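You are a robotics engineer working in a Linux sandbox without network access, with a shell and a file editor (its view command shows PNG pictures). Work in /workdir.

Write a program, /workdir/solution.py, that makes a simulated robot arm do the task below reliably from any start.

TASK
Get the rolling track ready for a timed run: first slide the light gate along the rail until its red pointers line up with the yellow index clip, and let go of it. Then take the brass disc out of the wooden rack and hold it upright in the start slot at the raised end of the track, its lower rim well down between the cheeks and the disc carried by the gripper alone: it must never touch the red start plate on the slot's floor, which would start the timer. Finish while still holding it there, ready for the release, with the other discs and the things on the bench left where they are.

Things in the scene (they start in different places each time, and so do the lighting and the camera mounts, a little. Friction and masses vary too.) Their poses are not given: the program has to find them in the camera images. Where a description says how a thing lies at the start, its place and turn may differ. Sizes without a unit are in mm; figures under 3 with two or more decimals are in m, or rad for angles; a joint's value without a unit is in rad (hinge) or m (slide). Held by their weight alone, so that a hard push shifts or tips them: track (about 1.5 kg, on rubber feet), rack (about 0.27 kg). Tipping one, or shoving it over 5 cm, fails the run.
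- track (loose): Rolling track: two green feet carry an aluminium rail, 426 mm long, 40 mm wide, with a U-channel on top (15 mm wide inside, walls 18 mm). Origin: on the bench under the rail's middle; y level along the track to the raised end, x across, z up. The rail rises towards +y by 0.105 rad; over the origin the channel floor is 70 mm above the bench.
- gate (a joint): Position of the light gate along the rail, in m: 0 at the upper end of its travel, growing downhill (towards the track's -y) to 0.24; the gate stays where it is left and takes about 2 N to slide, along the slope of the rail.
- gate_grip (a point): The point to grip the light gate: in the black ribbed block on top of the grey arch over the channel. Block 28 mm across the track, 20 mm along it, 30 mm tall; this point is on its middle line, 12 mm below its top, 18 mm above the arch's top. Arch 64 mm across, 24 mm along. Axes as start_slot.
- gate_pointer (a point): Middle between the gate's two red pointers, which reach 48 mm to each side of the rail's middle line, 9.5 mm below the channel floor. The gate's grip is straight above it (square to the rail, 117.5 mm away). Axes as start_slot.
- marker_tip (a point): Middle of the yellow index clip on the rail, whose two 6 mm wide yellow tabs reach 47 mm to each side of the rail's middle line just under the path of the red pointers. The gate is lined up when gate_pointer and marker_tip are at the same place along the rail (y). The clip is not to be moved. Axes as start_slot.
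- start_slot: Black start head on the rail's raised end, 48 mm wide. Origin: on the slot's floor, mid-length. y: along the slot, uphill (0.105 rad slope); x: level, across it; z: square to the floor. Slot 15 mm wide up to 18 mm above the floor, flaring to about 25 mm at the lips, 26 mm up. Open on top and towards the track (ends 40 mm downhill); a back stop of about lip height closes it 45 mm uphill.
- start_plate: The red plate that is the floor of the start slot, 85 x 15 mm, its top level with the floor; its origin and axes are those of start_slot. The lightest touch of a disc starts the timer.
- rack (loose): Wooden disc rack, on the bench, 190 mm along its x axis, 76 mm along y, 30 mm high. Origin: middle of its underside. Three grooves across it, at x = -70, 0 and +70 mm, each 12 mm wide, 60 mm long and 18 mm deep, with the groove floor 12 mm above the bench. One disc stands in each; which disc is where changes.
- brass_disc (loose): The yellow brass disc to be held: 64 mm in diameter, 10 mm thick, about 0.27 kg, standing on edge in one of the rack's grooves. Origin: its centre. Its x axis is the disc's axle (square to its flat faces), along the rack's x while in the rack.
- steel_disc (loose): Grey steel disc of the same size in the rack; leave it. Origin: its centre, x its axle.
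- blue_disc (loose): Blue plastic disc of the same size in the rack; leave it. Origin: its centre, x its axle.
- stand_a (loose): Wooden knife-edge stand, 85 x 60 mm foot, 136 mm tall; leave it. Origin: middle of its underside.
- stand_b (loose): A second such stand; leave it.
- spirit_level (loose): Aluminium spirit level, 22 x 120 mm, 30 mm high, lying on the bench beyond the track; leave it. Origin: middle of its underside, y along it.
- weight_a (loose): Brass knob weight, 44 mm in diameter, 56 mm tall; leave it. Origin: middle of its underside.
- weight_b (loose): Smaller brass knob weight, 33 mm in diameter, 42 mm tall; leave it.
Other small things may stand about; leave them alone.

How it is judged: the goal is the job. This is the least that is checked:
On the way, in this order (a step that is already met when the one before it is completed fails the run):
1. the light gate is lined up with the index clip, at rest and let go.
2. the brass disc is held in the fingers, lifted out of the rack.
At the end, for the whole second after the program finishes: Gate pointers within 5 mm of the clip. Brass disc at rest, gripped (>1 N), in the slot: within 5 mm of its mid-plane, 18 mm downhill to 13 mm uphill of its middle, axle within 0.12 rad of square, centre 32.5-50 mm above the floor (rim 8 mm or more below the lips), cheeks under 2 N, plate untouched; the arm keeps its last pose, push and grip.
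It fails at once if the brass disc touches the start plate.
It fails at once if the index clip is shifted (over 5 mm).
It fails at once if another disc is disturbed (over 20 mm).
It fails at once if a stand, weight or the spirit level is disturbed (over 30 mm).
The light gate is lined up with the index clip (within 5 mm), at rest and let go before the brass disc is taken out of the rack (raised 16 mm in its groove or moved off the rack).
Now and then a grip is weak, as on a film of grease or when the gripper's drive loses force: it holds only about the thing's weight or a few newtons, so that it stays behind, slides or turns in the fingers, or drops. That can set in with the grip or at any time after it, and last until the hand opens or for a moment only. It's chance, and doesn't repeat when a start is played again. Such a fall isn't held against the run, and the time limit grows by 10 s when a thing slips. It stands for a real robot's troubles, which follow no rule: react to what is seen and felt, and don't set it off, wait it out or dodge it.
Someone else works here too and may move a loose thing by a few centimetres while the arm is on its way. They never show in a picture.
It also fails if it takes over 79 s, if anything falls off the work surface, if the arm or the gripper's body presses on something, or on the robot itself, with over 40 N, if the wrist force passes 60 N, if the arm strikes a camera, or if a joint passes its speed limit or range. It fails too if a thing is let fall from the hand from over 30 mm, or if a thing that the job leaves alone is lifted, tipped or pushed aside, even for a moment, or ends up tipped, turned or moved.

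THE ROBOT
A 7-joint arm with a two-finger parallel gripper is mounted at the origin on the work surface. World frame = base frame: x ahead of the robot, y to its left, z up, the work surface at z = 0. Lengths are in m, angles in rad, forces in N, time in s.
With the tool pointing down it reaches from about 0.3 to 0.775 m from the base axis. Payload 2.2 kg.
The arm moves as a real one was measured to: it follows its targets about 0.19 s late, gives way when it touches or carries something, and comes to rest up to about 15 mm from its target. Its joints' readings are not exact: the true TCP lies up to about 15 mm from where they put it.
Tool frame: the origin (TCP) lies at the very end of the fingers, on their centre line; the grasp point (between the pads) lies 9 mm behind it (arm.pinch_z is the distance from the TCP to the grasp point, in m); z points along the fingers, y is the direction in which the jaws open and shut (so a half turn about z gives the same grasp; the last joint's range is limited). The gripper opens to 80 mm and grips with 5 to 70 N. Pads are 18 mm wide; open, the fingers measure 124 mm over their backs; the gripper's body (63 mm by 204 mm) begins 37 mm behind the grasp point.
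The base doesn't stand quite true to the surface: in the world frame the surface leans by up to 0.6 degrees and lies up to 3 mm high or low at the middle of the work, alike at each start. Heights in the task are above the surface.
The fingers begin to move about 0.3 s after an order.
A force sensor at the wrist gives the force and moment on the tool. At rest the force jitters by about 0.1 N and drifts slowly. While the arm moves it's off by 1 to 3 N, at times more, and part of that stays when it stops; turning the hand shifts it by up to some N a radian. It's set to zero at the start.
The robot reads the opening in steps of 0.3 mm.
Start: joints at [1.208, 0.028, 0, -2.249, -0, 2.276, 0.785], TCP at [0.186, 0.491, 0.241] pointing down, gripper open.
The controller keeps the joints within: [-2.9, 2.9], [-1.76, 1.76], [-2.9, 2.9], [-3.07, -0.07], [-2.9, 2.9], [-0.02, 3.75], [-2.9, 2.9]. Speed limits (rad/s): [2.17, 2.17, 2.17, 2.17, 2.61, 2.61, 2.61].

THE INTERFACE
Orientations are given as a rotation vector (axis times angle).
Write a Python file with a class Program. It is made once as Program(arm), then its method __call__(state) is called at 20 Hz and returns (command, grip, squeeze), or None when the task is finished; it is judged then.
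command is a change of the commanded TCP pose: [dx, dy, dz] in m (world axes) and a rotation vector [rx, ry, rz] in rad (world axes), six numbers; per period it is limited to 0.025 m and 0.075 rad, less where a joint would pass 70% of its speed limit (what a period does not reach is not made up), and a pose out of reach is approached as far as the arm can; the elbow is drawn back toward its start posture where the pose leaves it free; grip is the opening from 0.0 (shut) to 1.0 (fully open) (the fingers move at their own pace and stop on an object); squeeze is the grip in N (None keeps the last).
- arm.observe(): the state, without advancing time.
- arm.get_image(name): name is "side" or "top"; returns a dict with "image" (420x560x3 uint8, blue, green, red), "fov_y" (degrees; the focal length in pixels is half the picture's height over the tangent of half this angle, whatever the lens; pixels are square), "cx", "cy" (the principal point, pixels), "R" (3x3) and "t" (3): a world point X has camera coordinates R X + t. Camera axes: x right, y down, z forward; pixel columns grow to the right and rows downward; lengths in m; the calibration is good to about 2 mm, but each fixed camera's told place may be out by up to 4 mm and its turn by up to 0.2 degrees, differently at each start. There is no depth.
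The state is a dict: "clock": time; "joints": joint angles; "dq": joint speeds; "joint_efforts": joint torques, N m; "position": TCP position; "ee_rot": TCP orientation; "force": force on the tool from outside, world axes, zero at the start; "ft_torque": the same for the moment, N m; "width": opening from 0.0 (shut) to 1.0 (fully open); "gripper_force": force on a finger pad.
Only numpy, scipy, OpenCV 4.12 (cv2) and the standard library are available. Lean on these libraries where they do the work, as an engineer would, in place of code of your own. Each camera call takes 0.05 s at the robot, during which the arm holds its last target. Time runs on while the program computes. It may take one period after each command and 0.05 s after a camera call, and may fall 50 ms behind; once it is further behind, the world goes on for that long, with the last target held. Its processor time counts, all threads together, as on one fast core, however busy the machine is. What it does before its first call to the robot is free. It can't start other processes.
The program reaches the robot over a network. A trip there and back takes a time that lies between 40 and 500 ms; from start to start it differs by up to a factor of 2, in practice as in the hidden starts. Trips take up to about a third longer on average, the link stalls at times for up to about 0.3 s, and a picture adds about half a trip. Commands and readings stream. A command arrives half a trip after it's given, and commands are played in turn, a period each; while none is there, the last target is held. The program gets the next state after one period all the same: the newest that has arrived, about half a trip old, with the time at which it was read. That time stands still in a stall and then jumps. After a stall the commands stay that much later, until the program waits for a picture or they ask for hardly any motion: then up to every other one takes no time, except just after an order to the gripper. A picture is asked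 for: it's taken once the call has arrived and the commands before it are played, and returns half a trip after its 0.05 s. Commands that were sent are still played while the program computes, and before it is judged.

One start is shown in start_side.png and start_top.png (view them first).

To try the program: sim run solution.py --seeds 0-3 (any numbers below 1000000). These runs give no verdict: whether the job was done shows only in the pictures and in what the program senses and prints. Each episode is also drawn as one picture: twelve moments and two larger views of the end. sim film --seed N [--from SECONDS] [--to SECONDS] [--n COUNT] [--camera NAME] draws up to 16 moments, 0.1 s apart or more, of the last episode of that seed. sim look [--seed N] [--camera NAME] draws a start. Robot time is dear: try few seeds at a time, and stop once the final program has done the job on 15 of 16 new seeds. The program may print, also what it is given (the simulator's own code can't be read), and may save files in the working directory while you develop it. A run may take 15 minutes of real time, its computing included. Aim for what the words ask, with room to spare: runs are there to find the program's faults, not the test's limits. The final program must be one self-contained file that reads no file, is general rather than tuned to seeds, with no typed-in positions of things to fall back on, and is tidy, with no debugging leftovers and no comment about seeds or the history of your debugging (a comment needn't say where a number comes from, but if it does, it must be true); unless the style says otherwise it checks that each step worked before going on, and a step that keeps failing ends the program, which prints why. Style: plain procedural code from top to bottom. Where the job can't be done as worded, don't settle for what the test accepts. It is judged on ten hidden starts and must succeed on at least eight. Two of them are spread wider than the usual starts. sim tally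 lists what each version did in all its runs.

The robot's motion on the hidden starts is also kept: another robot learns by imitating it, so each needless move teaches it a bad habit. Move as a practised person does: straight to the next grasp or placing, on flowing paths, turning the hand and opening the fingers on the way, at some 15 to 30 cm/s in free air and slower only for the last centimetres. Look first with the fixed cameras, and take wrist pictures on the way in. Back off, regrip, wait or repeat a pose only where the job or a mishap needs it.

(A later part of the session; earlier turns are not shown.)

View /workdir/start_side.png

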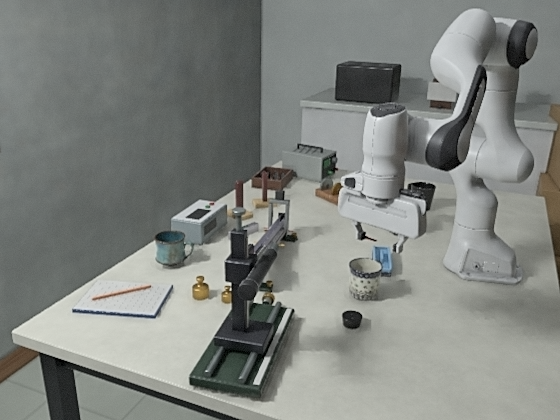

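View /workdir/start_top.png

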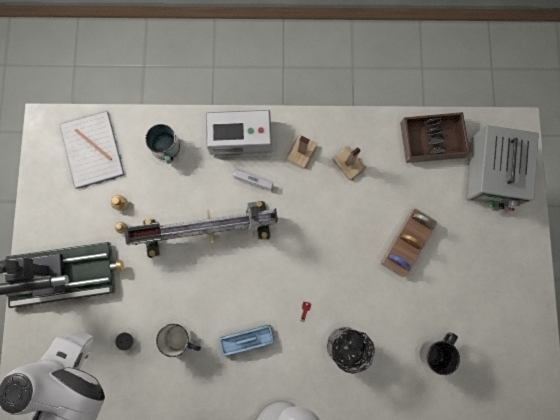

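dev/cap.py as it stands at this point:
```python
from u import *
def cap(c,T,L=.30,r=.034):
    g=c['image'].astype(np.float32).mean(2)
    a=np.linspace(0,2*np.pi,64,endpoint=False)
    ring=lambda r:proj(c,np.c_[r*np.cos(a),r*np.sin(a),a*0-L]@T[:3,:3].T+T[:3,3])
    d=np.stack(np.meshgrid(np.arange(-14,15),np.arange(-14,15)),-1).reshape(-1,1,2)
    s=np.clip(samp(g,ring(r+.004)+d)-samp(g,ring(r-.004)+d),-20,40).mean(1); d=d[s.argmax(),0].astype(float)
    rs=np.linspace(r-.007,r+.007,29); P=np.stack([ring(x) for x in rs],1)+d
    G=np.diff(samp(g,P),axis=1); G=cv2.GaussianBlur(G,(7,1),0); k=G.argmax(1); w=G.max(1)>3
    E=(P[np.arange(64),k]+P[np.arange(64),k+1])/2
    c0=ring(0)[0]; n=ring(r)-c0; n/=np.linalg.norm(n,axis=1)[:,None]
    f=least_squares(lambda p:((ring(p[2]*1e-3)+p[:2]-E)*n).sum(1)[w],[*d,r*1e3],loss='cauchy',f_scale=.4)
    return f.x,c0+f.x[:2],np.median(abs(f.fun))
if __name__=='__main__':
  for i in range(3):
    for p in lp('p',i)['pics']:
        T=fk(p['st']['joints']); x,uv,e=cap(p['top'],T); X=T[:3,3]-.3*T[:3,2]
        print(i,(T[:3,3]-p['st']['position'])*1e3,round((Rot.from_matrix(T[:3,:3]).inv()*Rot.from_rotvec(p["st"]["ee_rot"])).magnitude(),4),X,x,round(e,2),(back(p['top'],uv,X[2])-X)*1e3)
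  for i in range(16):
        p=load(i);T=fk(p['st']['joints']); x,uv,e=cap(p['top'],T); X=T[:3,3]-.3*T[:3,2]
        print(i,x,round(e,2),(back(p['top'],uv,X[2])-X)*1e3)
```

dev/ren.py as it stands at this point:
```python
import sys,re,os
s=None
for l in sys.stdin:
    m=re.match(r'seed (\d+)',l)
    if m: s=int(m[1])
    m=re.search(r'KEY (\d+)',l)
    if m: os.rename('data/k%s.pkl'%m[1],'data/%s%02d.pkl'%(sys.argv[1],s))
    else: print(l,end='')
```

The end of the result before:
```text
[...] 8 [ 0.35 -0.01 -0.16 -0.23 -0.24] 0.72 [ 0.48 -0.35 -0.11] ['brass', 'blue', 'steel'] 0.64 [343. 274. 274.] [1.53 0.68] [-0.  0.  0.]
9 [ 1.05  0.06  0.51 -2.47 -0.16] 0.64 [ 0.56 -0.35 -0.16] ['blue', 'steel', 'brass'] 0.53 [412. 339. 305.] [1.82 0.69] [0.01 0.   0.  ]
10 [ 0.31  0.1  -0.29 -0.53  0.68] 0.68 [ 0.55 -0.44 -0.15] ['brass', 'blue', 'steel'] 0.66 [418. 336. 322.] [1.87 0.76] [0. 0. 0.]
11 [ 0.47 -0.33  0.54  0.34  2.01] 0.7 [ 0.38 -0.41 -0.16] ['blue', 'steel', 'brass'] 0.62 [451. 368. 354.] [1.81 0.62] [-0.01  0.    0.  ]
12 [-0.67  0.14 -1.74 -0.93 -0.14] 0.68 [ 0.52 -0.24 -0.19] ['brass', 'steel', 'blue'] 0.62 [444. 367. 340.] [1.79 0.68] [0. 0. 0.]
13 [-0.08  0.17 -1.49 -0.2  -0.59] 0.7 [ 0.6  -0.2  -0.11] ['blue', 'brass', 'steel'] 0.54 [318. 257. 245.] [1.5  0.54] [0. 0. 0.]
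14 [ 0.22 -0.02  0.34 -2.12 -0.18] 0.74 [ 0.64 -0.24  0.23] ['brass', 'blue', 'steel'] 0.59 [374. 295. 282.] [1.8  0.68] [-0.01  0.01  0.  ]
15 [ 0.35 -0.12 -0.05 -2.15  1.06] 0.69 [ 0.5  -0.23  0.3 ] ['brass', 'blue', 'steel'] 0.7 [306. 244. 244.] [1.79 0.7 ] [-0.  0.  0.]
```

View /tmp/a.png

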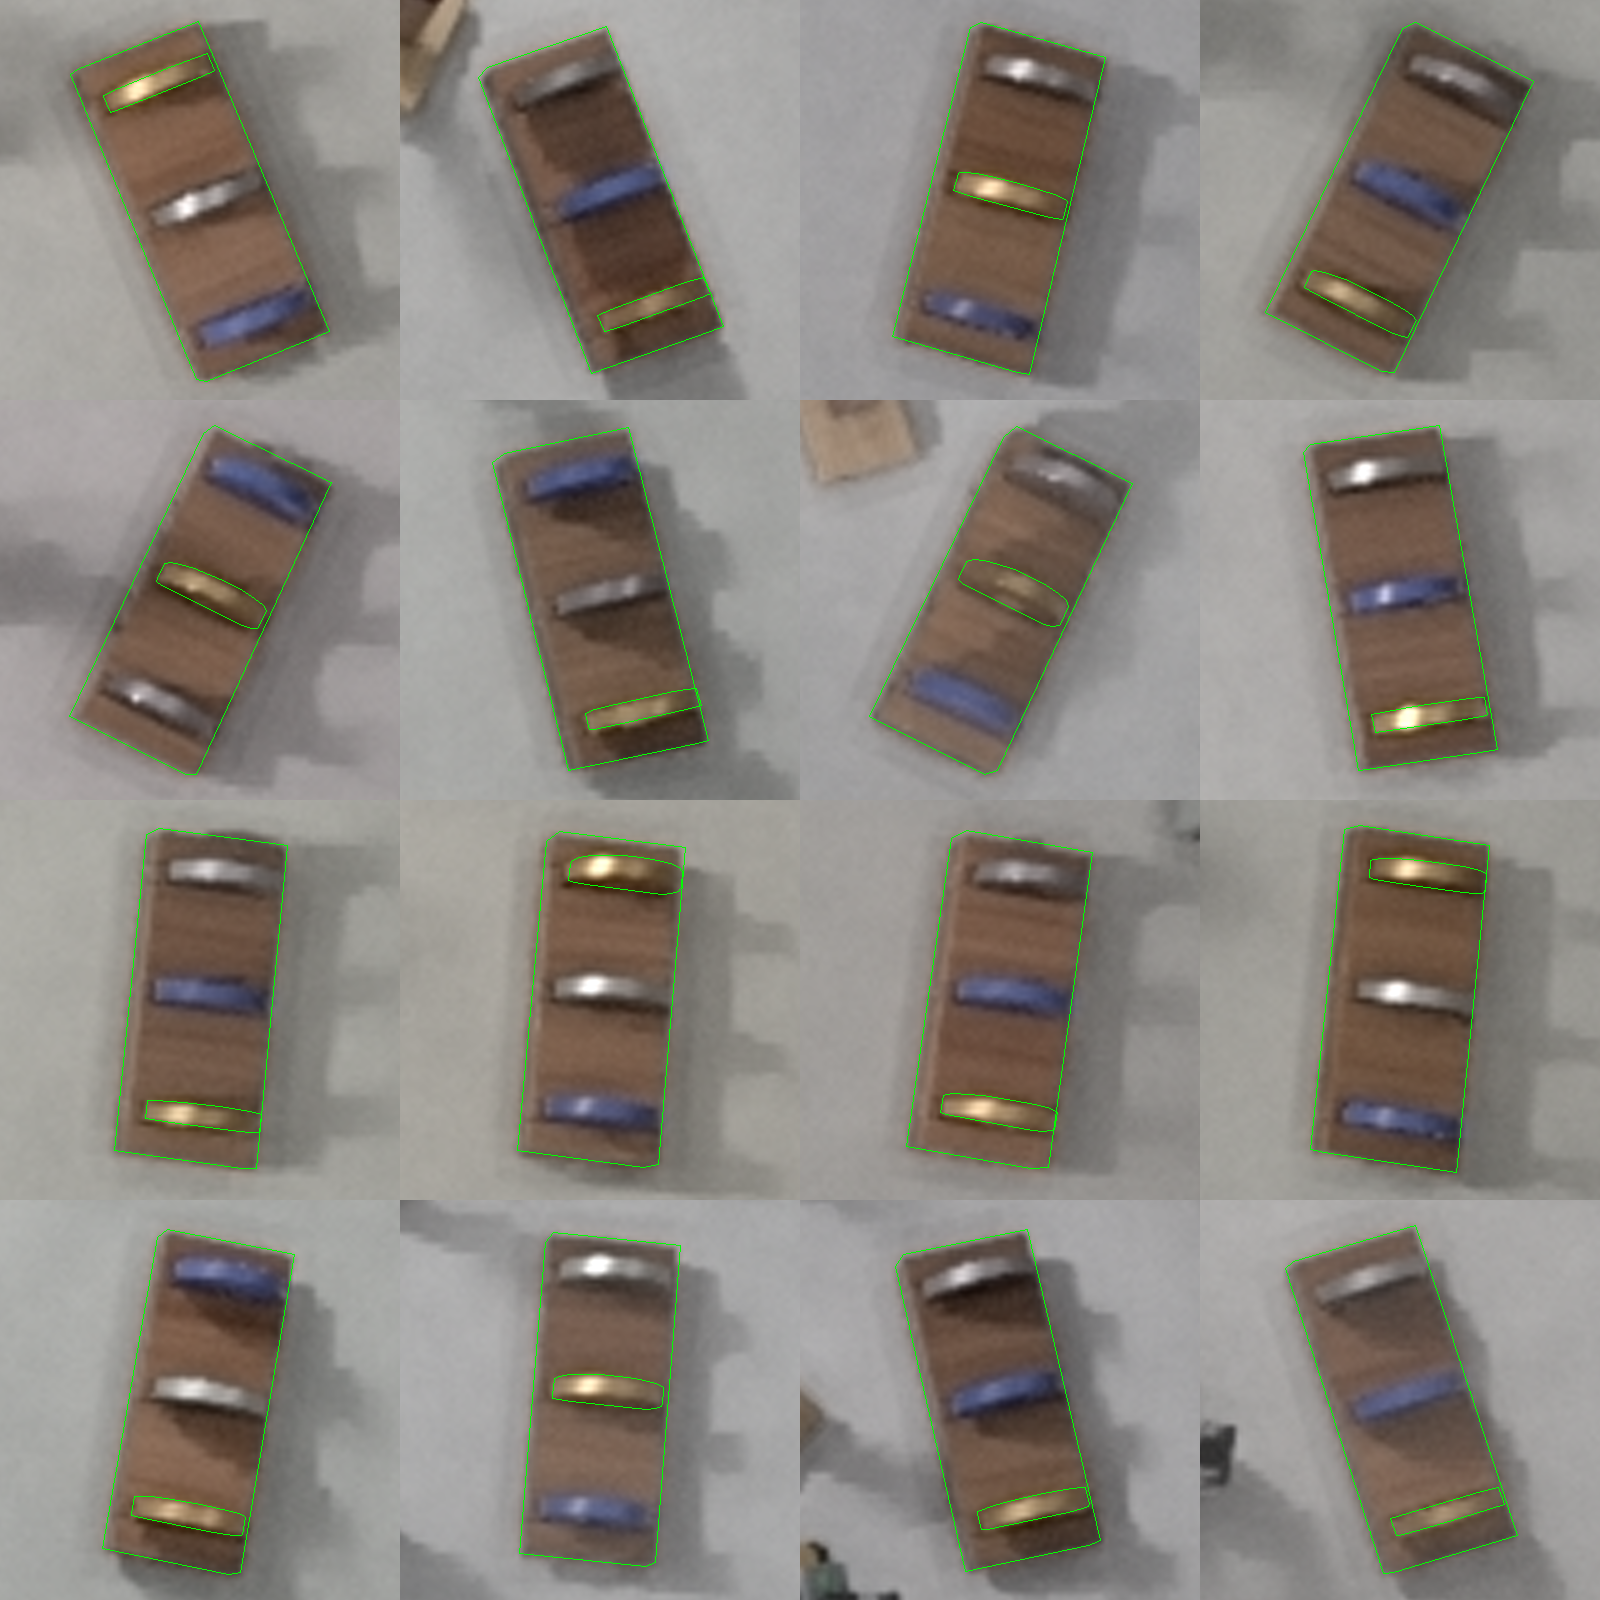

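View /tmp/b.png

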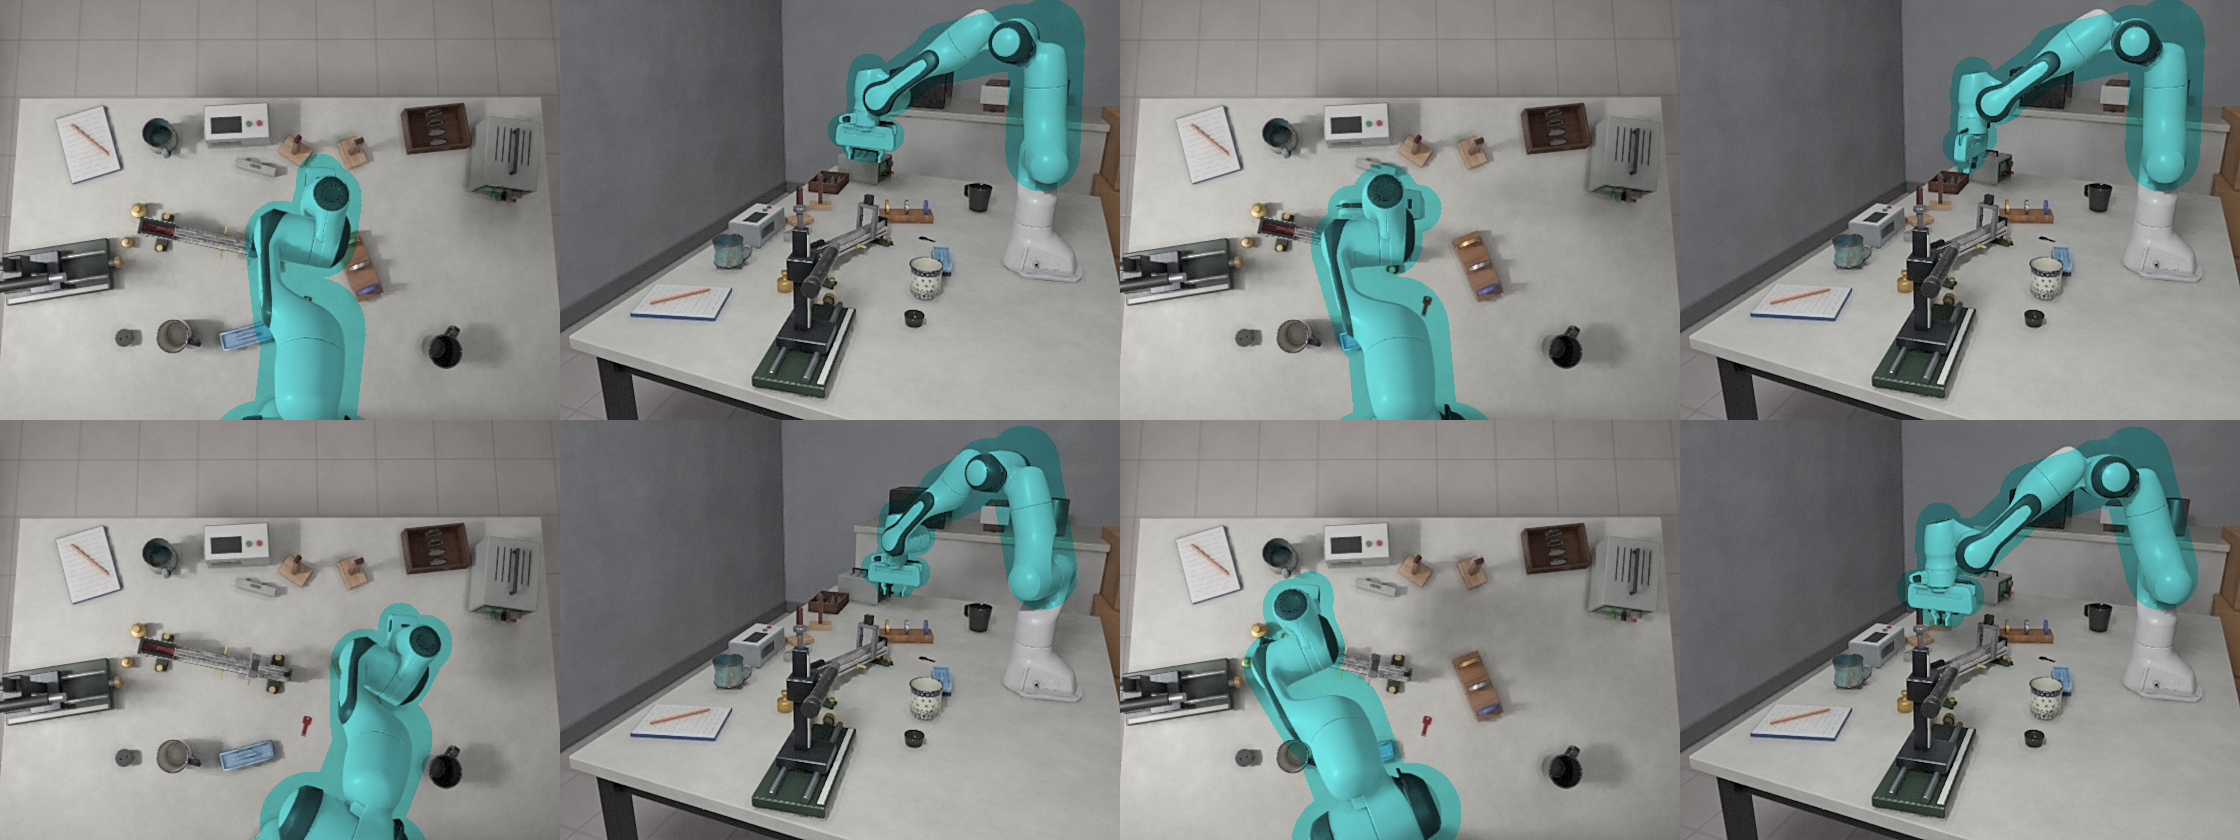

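```bash
cd /workdir; cp solution.py dev/part_vis.py; cat > dev/part_move.py <<'E'


# ---------------------------------------------------------------- motion
# A hand pose is (x, y, z, yaw): the fingertips, pointing down, and the direction of the jaws.

FAST, SLOW, CREEP = 0.27, 0.08, 0.035  # m/s
TURN_RATE = 0.9  # rad/s
POINT_DOWN = Rotation.from_matrix([[0, 1, 0], [1, 0, 0], [0, 0, -1]])
SAG = np.array([0.0, 0.0, -0.010])

robot = SimpleNamespace()


def wake(arm, state):
    robot.arm, robot.state = arm, state
    robot.offset = SAG.copy()  # true place of the fingertips less the place the joints give
    robot.sent = np.r_[state["position"], hand()[3]]
    robot.aims = [robot.sent.copy()]  # recent poses asked for, in the joints' terms
    robot.trim = np.zeros(4)  # added to the aim, against friction and load
    robot.opening, robot.squeeze = 1.0, 20.0
    robot.forces = [state["force"]]


def hand():
    """The measured pose of the hand."""
    jaws = Rotation.from_rotvec(robot.state["ee_rot"]).apply([0, 1, 0])
    return np.r_[robot.state["position"] + robot.offset, np.arctan2(jaws[1], jaws[0])]


def aim():
    """The pose last asked for."""
    return robot.aims[-1] + np.r_[robot.offset, 0]


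def gap():
    return robot.state["width"] * 0.080


def force():
    return np.mean(robot.forces[-3:], 0)


def fingers(opening, squeeze=None):
    robot.opening, robot.squeeze = opening / 0.080, squeeze or robot.squeeze


def step(pose, trimmed=np.eye(3)):
    """One period's command towards a pose.

    The arm runs late, so its error is taken against the nearest of the recent aims. While it moves
    slowly that error is trimmed out, in the directions that the matrix `trimmed` lets through.
    """
    robot.aims = robot.aims[-13:] + [pose - np.r_[robot.offset, 0]]
    robot.forces = robot.forces[-9:] + [robot.state["force"]]
    aims = np.array(robot.aims)
    if np.linalg.norm(np.diff(aims[:, :3], axis=0), axis=1).max() < 1.5 * SLOW * PERIOD:
        between = np.linspace(aims[:-1], aims[1:], 5).reshape(-1, 4)
        errors = between - (hand() - np.r_[robot.offset, 0])
        error = errors[np.linalg.norm(errors[:, :3], axis=1).argmin()]
        robot.trim[:3] += 0.07 * trimmed @ np.clip(error[:3], -4 * MM, 4 * MM)
        robot.trim[3] += 0.05 * errors[abs(errors[:, 3]).argmin(), 3]
    change = aims[-1] + robot.trim - robot.sent
    robot.sent += change
    return np.r_[change[:3], 0, 0, change[3]], robot.opening, robot.squeeze


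def move(*legs, blend=0.5, stop=None, trimmed=np.eye(3)):
    """Flow through (place, yaw, speed) legs with rounded corners. False if stop() cut it short."""
    poses, times = [aim()], [0.0]
    for place, yaw, speed in legs:
        poses.append(np.r_[place, yaw])
        change = poses[-1] - poses[-2]
        times.append(times[-1] + max(np.linalg.norm(change[:3]) / speed, abs(change[3]) / TURN_RATE, PERIOD))
    half = round(blend / PERIOD / 2)
    ticks = np.arange(1 - half, times[-1] / PERIOD + half + 1) * PERIOD
    path = np.stack([np.interp(ticks, times, column) for column in np.transpose(poses)], 1)
    kernel = np.hanning(2 * half + 3)[1:-1]
    for pose in convolve1d(path, kernel / kernel.sum(), axis=0, mode="nearest"):
        if stop and stop():
            return False
        yield step(pose, trimmed)
    return True


def wait(seconds, until=None, trimmed=np.eye(3)):
    """Hold the aim for a time, or until something is so. True if it came to be."""
    for _ in range(round(seconds / PERIOD)):
        if until and until():
            return True
        yield step(aim(), trimmed)
    return False


def still():
    return abs(robot.state["dq"][:4]).max() < 0.025


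def arrived(tolerance):
    return lambda: still() and np.linalg.norm((hand() - aim())[:3]) < tolerance


def look(camera):
    shot = robot.arm.get_image(camera)
    robot.state = robot.arm.observe()
    return make_view(shot, robot.state["joints"])
E
cat > dev/part_log.py <<'E'


import pickle
class Spy:
    def __init__(s,arm): s.arm=arm; s.pics=[]; s.log=[]; s.notes=[]; s.pinch_z=arm.pinch_z
    def get_image(s,n):
        c=s.arm.get_image(n); s.pics.append((n,c,s.arm.observe(),len(s.log))); return c
    def observe(s): return s.arm.observe()
_P=Program
def note(*a):
    np.set_printoptions(precision=1,suppress=True,linewidth=200)
    print('%.1f'%robot.state['clock'],*a)
class Program:
    def __init__(s,arm): s.spy=Spy(arm); s.p=_P(s.spy)
    def __call__(s,st):
        try: r=s.p(st)
        except Exception:
            import traceback; print(traceback.format_exc()); r=None
        if r is not None: s.spy.log.append((st,aim(),hand(),robot.trim.copy(),r[1]))
        else:
            for n in ('top','side'): s.spy.get_image(n)
            k='%06d'%(abs(s.spy.pics[0][1]['t'][0])*1e7%1e6)
            pickle.dump(dict(log=s.spy.log,pics=s.spy.pics,scene=dict(vars(scene)) if 'scene' in globals() else None),open('/workdir/data/k%s.pkl'%k,'wb')); print('KEY',k)
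        return r
E
cat > dev/part_cal.py <<'E'

def touch(name,P,yaw,axis,back,op):
    """creep along axis towards the point P, report contact"""
    yield from move((P-axis*back,yaw,SLOW)); yield from wait(1.0)
    f0=force(); Z=np.eye(3)-np.outer(axis,axis); rec=[]
    def hit():
        rec.append(((hand()[:3]-P)@axis*1e3,-(robot.state['force']-f0)@axis,(aim()[:3]-P)@axis*1e3)); return -(force()-f0)@axis>1.5
    yield from move((P+axis*.015,yaw,.012),stop=hit,trimmed=Z,blend=.2)
    yield from wait(.5,trimmed=Z); hit()
    note(name,'P',P*1e3,'contact',np.array(rec[-5:]).T.round(1).tolist(),'gap',gap()*1e3)
    yield from move((P-axis*back,yaw,SLOW),blend=.2,trimmed=Z)
def cap():
    yield from wait(1.5,arrived(.003)); top=look('top'); look('side'); c=find_cap(top); note('cap',c*1e3); robot.offset[:2]=c[:2]
def job():
    top=look('top'); look('side'); track,_=find_track(top); rack,discs,_,_=find_rack(top); y=track[2]
    fingers(0); G=on_rail(track,[0,track[3],.120])
    yield from move((G+.04*UP,y,FAST)); yield from cap()
    yield from touch('gate top',G+[0,0,.001],y,-UP,.018,0)
    D=on_bench(rack,[GROOVES[discs.index('brass')],0,.076]); X=turn(rack[2])[:,0]
    yield from move((G+.04*UP,y,SLOW),(D+.1*UP,rack[2],FAST),(D+.04*UP,rack[2],FAST)); yield from cap()
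    yield from touch('disc top',D,rack[2],-UP,.018,0)
    fingers(.046); yield from wait(.8)
    for s in (1,-1): yield from touch('disc side %d'%s,D-.022*UP+s*X*.018,rack[2],s*X,.012,0)
    yield from move((D-.022*UP,rack[2],SLOW))
    H=on_rail(track,[0,SLOT*MM,.026]); fingers(.046); X=turn(y)[:,0]
    yield from move((D+.15*UP,rack[2],FAST),(H+.12*UP,y,FAST),(H+.04*UP,y,FAST)); fingers(.030); yield from cap()
    yield from touch('lips',H+[0,0,.001],y,-UP,.018,0)
    fingers(.080); yield from wait(1)
    for s in (1,-1): yield from touch('head side %d'%s,H-.010*UP+s*X*.016,y,s*X,.012,0)
class Program:
    def __init__(s,arm): s.arm=arm; s.g=None
    def __call__(s,st):
        if s.g is None: wake(s.arm,st); s.g=job()
        robot.state=st
        return next(s.g,None)
E
cat dev/part_{vis,move,cal,log}.py > dev/cal.py; sim run dev/cal.py --seeds 0-3 | python3 dev/ren.py c
```

```text
seed 0: ran (54.93 s, 0.42 s of it while the program computed)
  peaks (forces smoothed over 0.04 s; joint_speed as a share of its limit): {'wrist_N': 5.12, 'joint_speed': 0.43}
  printed:
    5.1 cap [3.5 1.9 0. ]
    10.0 gate top P [483.7  75.2 177. ] contact [[4.1, 4.7, 4.9, 4.9, 5.0], [0.1, 0.5, 4.6, 4.6, 4.7], [10.2, 10.8, 11.4, 12.0, 12.0]] gap 0.5028571428571429
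    14.6 cap [2.5 1.1 0. ]
    19.4 disc top P [ 501.4 -189.9   73. ] contact [[3.1, 3.3, 3.2, 3.3, 3.4], [0.7, 2.1, 1.8, 2.5, 4.1], [9.6, 10.2, 10.8, 11.4, 11.4]] gap 0.5028571428571429
    25.8 disc side 1 P [ 518.2 -183.4   51. ] contact [[3.8, 4.3, 4.6, 4.8, 8.7], [1.0, 1.3, 2.2, 2.2, 2.2], [14.3, 14.7, 14.9, 15.0, 15.0]] gap 46.01142857142858
    30.6 disc side -1 P [ 484.6 -196.4   51. ] contact [[0.7, 1.1, 1.4, 1.5, 6.2], [1.1, 2.1, 1.9, 2.1, 1.9], [9.0, 9.6, 10.2, 10.8, 10.8]] gap 46.01142857142858
    37.2 cap [ 3.8  2.2 -0. ]
    42.2 lips P [536.1 339.4 110.9] contact [[5.9, 6.3, 6.3, 6.3, 6.5], [0.5, 2.2, 2.2, 2.3, 3.3], [12.0, 12.6, 13.2, 13.8, 13.8]] gap 29.92
    48.7 head side 1 P [551.8 336.3  99.9] contact [[5.1, 5.8, 6.4, 7.1, 10.8], [0.1, -0.4, -0.3, 0.1, 0.5], [14.3, 14.8, 14.9, 15.0, 15.0]] gap 79.95428571428573
    52.8 head side -1 P [520.4 342.5  99.9] contact [[-4.1, -4.0, -4.0, -4.0, -3.7], [1.3, 1.7, 1.6, 1.9, 4.0], [1.8, 2.4, 3.0, 3.6, 3.6]] gap 79.95428571428573
seed 1: ran (56.22 s, 0.51 s of it while the program computed)
  peaks (forces smoothed over 0.04 s; joint_speed as a share of its limit): {'wrist_N': 5.58, 'joint_speed': 0.34}
  printed:
    5.3 cap [-3.1  6.8  0. ]
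    10.2 gate top P [499.9  94.4 174.5] contact [[4.2, 4.9, 4.9, 4.9, 5.0], [-0.2, 3.2, 3.3, 3.4, 5.1], [10.2, 10.8, 11.4, 12.0, 12.0]] gap 0.5028571428571429
    15.2 cap [-3.1  8.   0. ]
    20.0 disc top P [ 508.3 -299.8   73. ] contact [[1.8, 1.9, 1.9, 1.9, 2.1], [1.5, 1.7, 1.7, 2.4, 3.8], [8.4, 9.0, 9.6, 10.2, 10.2]] gap 0.5028571428571429
    26.0 disc side 1 P [ 525.4 -294.2   51. ] contact [[1.5, 2.0, 2.3, 2.3, 5.7], [0.9, 1.7, 2.2, 1.8, 1.9], [10.2, 10.8, 11.4, 12.0, 12.0]] gap 46.01142857142858
    30.9 disc side -1 P [ 491.2 -305.4   51. ] contact [[4.0, 4.2, 4.4, 4.6, 8.1], [1.5, 1.3, 1.7, 1.9, 2.0], [10.8, 11.4, 12.0, 12.6, 12.6]] gap 46.01142857142858
    38.0 cap [-3.   6.6  0. ]
    43.2 lips P [446.5 382.5 110.9] contact [[6.7, 6.8, 6.7, 6.7, 6.9], [1.8, 2.0, 2.2, 2.2, 3.4], [13.8, 14.4, 14.8, 14.9, 14.9]] gap 29.92
    49.8 head side 1 P [462.2 385.4  99.9] contact [[6.9, 7.4, 7.9, 8.8, 10.2], [-0.0, -0.1, 0.0, -0.1, 1.8], [14.4, 14.8, 15.0, 15.0, 15.0]] gap 79.95428571428573
    54.0 head side -1 P [430.8 379.6  99.9] contact [[-3.1, -3.1, -3.1, -3.1, -2.8], [1.6, 1.9, 1.8, 1.7, 3.4], [2.4, 3.0, 3.6, 4.2, 4.2]] gap 79.95428571428573
seed 2: ran (56.71 s, 0.49 s of it while the program computed)
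  peaks (forces smoothed over 0.04 s; joint_speed as a share of its limit): {'wrist_N': 5.19, 'joint_speed': 0.39}
  printed:
    5.9 cap [5.1 1.1 0. ]
    10.9 gate top P [623.6 -19.7 174.1] contact [[3.3, 3.4, 3.4, 3.4, 3.5], [2.0, 2.3, 2.3, 2.6, 3.8], [10.8, 11.4, 12.0, 12.6, 12.6]] gap 0.5028571428571429
    15.8 cap [4.  0.2 0. ]
    20.8 disc top P [ 415.2 -260.4   73. ] contact [[3.0, 3.0, 3.1, 3.1, 3.2], [1.7, 1.2, 2.3, 2.3, 5.1], [11.4, 12.0, 12.6, 13.2, 13.2]] gap 0.5028571428571429
    27.2 disc side 1 P [ 432.6 -265.1   51. ] contact [[4.3, 4.8, 5.3, 5.4, 9.1], [1.0, 1.0, 2.2, 2.7, 2.2], [13.8, 14.4, 14.8, 15.0, 15.0]] gap 46.01142857142858
    31.9 disc side -1 P [ 397.8 -255.8   51. ] contact [[0.4, 0.6, 0.7, 0.8, 5.6], [1.2, 1.8, 1.8, 1.9, 1.5], [9.0, 9.6, 10.2, 10.8, 10.8]] gap 46.01142857142858
    38.8 cap [5.4 2.1 0. ]
    43.8 lips P [671.7 273.  110.9] contact [[4.9, 5.1, 5.1, 5.1, 5.2], [1.6, 1.9, 2.1, 2.0, 3.4], [11.4, 12.0, 12.6, 13.2, 13.2]] gap 29.92
    50.3 head side 1 P [687.5 270.4  99.9] contact [[4.9, 5.5, 6.1, 6.7, 10.3], [-0.3, -0.2, -0.5, -0.2, 0.3], [14.3, 14.8, 15.0, 15.0, 15.0]] gap 79.95428571428573
    54.4 head side -1 P [655.9 275.6  99.9] contact [[-3.8, -3.8, -3.7, -3.7, -3.5], [2.0, 1.8, 2.0, 2.4, 4.0], [1.8, 2.4, 3.0, 3.6, 3.6]] gap 79.95428571428573
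seed 3: ran (54.83 s, 0.47 s of it while the program computed)
  peaks (forces smoothed over 0.04 s; joint_speed as a share of its limit): {'wrist_N': 5.33, 'joint_speed': 0.33}
  printed:
    5.8 cap [ 1.  -1.6  0. ]
    10.7 gate top P [ 563.4 -132.7  170.9] contact [[2.4, 3.1, 3.1, 3.1, 3.2], [-0.1, 2.0, 2.9, 2.9, 4.2], [9.0, 9.6, 10.2, 10.8, 10.8]] gap 0.5028571428571429
    15.1 cap [ 0.2 -2.7  0. ]
    19.9 disc top P [ 399.9 -310.1   73. ] contact [[2.6, 2.6, 2.6, 2.6, 2.7], [1.8, 1.4, 2.2, 2.5, 3.7], [9.0, 9.6, 10.2, 10.8, 10.8]] gap 0.5028571428571429
    25.9 disc side 1 P [ 416.1 -317.9   51. ] contact [[4.5, 5.0, 5.4, 5.5, 8.3], [1.1, 1.3, 2.4, 2.3, 2.3], [9.0, 9.6, 10.2, 10.8, 10.8]] gap 46.01142857142858
    30.5 disc side -1 P [ 383.7 -302.2   51. ] contact [[1.2, 1.5, 1.7, 1.9, 5.1], [1.5, 1.6, 1.9, 1.7, 1.9], [8.4, 9.0, 9.6, 10.2, 10.2]] gap 46.01142857142858
    36.9 cap [ 0.5 -0.8 -0. ]
    41.9 lips P [551.9 194.4 110.9] contact [[5.8, 5.9, 5.9, 5.9, 6.1], [1.6, 2.0, 2.1, 2.0, 3.8], [12.0, 12.6, 13.2, 13.8, 13.8]] gap 29.92
    48.4 head side 1 P [567.9 195.   99.9] contact [[5.5, 6.2, 7.0, 7.7, 9.4], [0.3, 0.2, 0.1, 0.1, 1.8], [13.8, 14.4, 14.8, 15.0, 15.0]] gap 79.95428571428573
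    52.5 head side -1 P [535.9 193.9  99.9] contact [[-2.7, -2.7, -2.7, -2.6, -2.4], [1.5, 1.9, 1.8, 1.7, 3.7], [2.4, 3.0, 3.6, 4.2, 4.2]] gap 79.95428571428573
seed 0 drawn, picture: /workdir/pics/film_28_0.png
seed 1 drawn, picture: /workdir/pics/film_28_1.png
seed 2 drawn, picture: /workdir/pics/film_28_2.png
seed 3 drawn, picture: /workdir/pics/film_28_3.png
4 run
```

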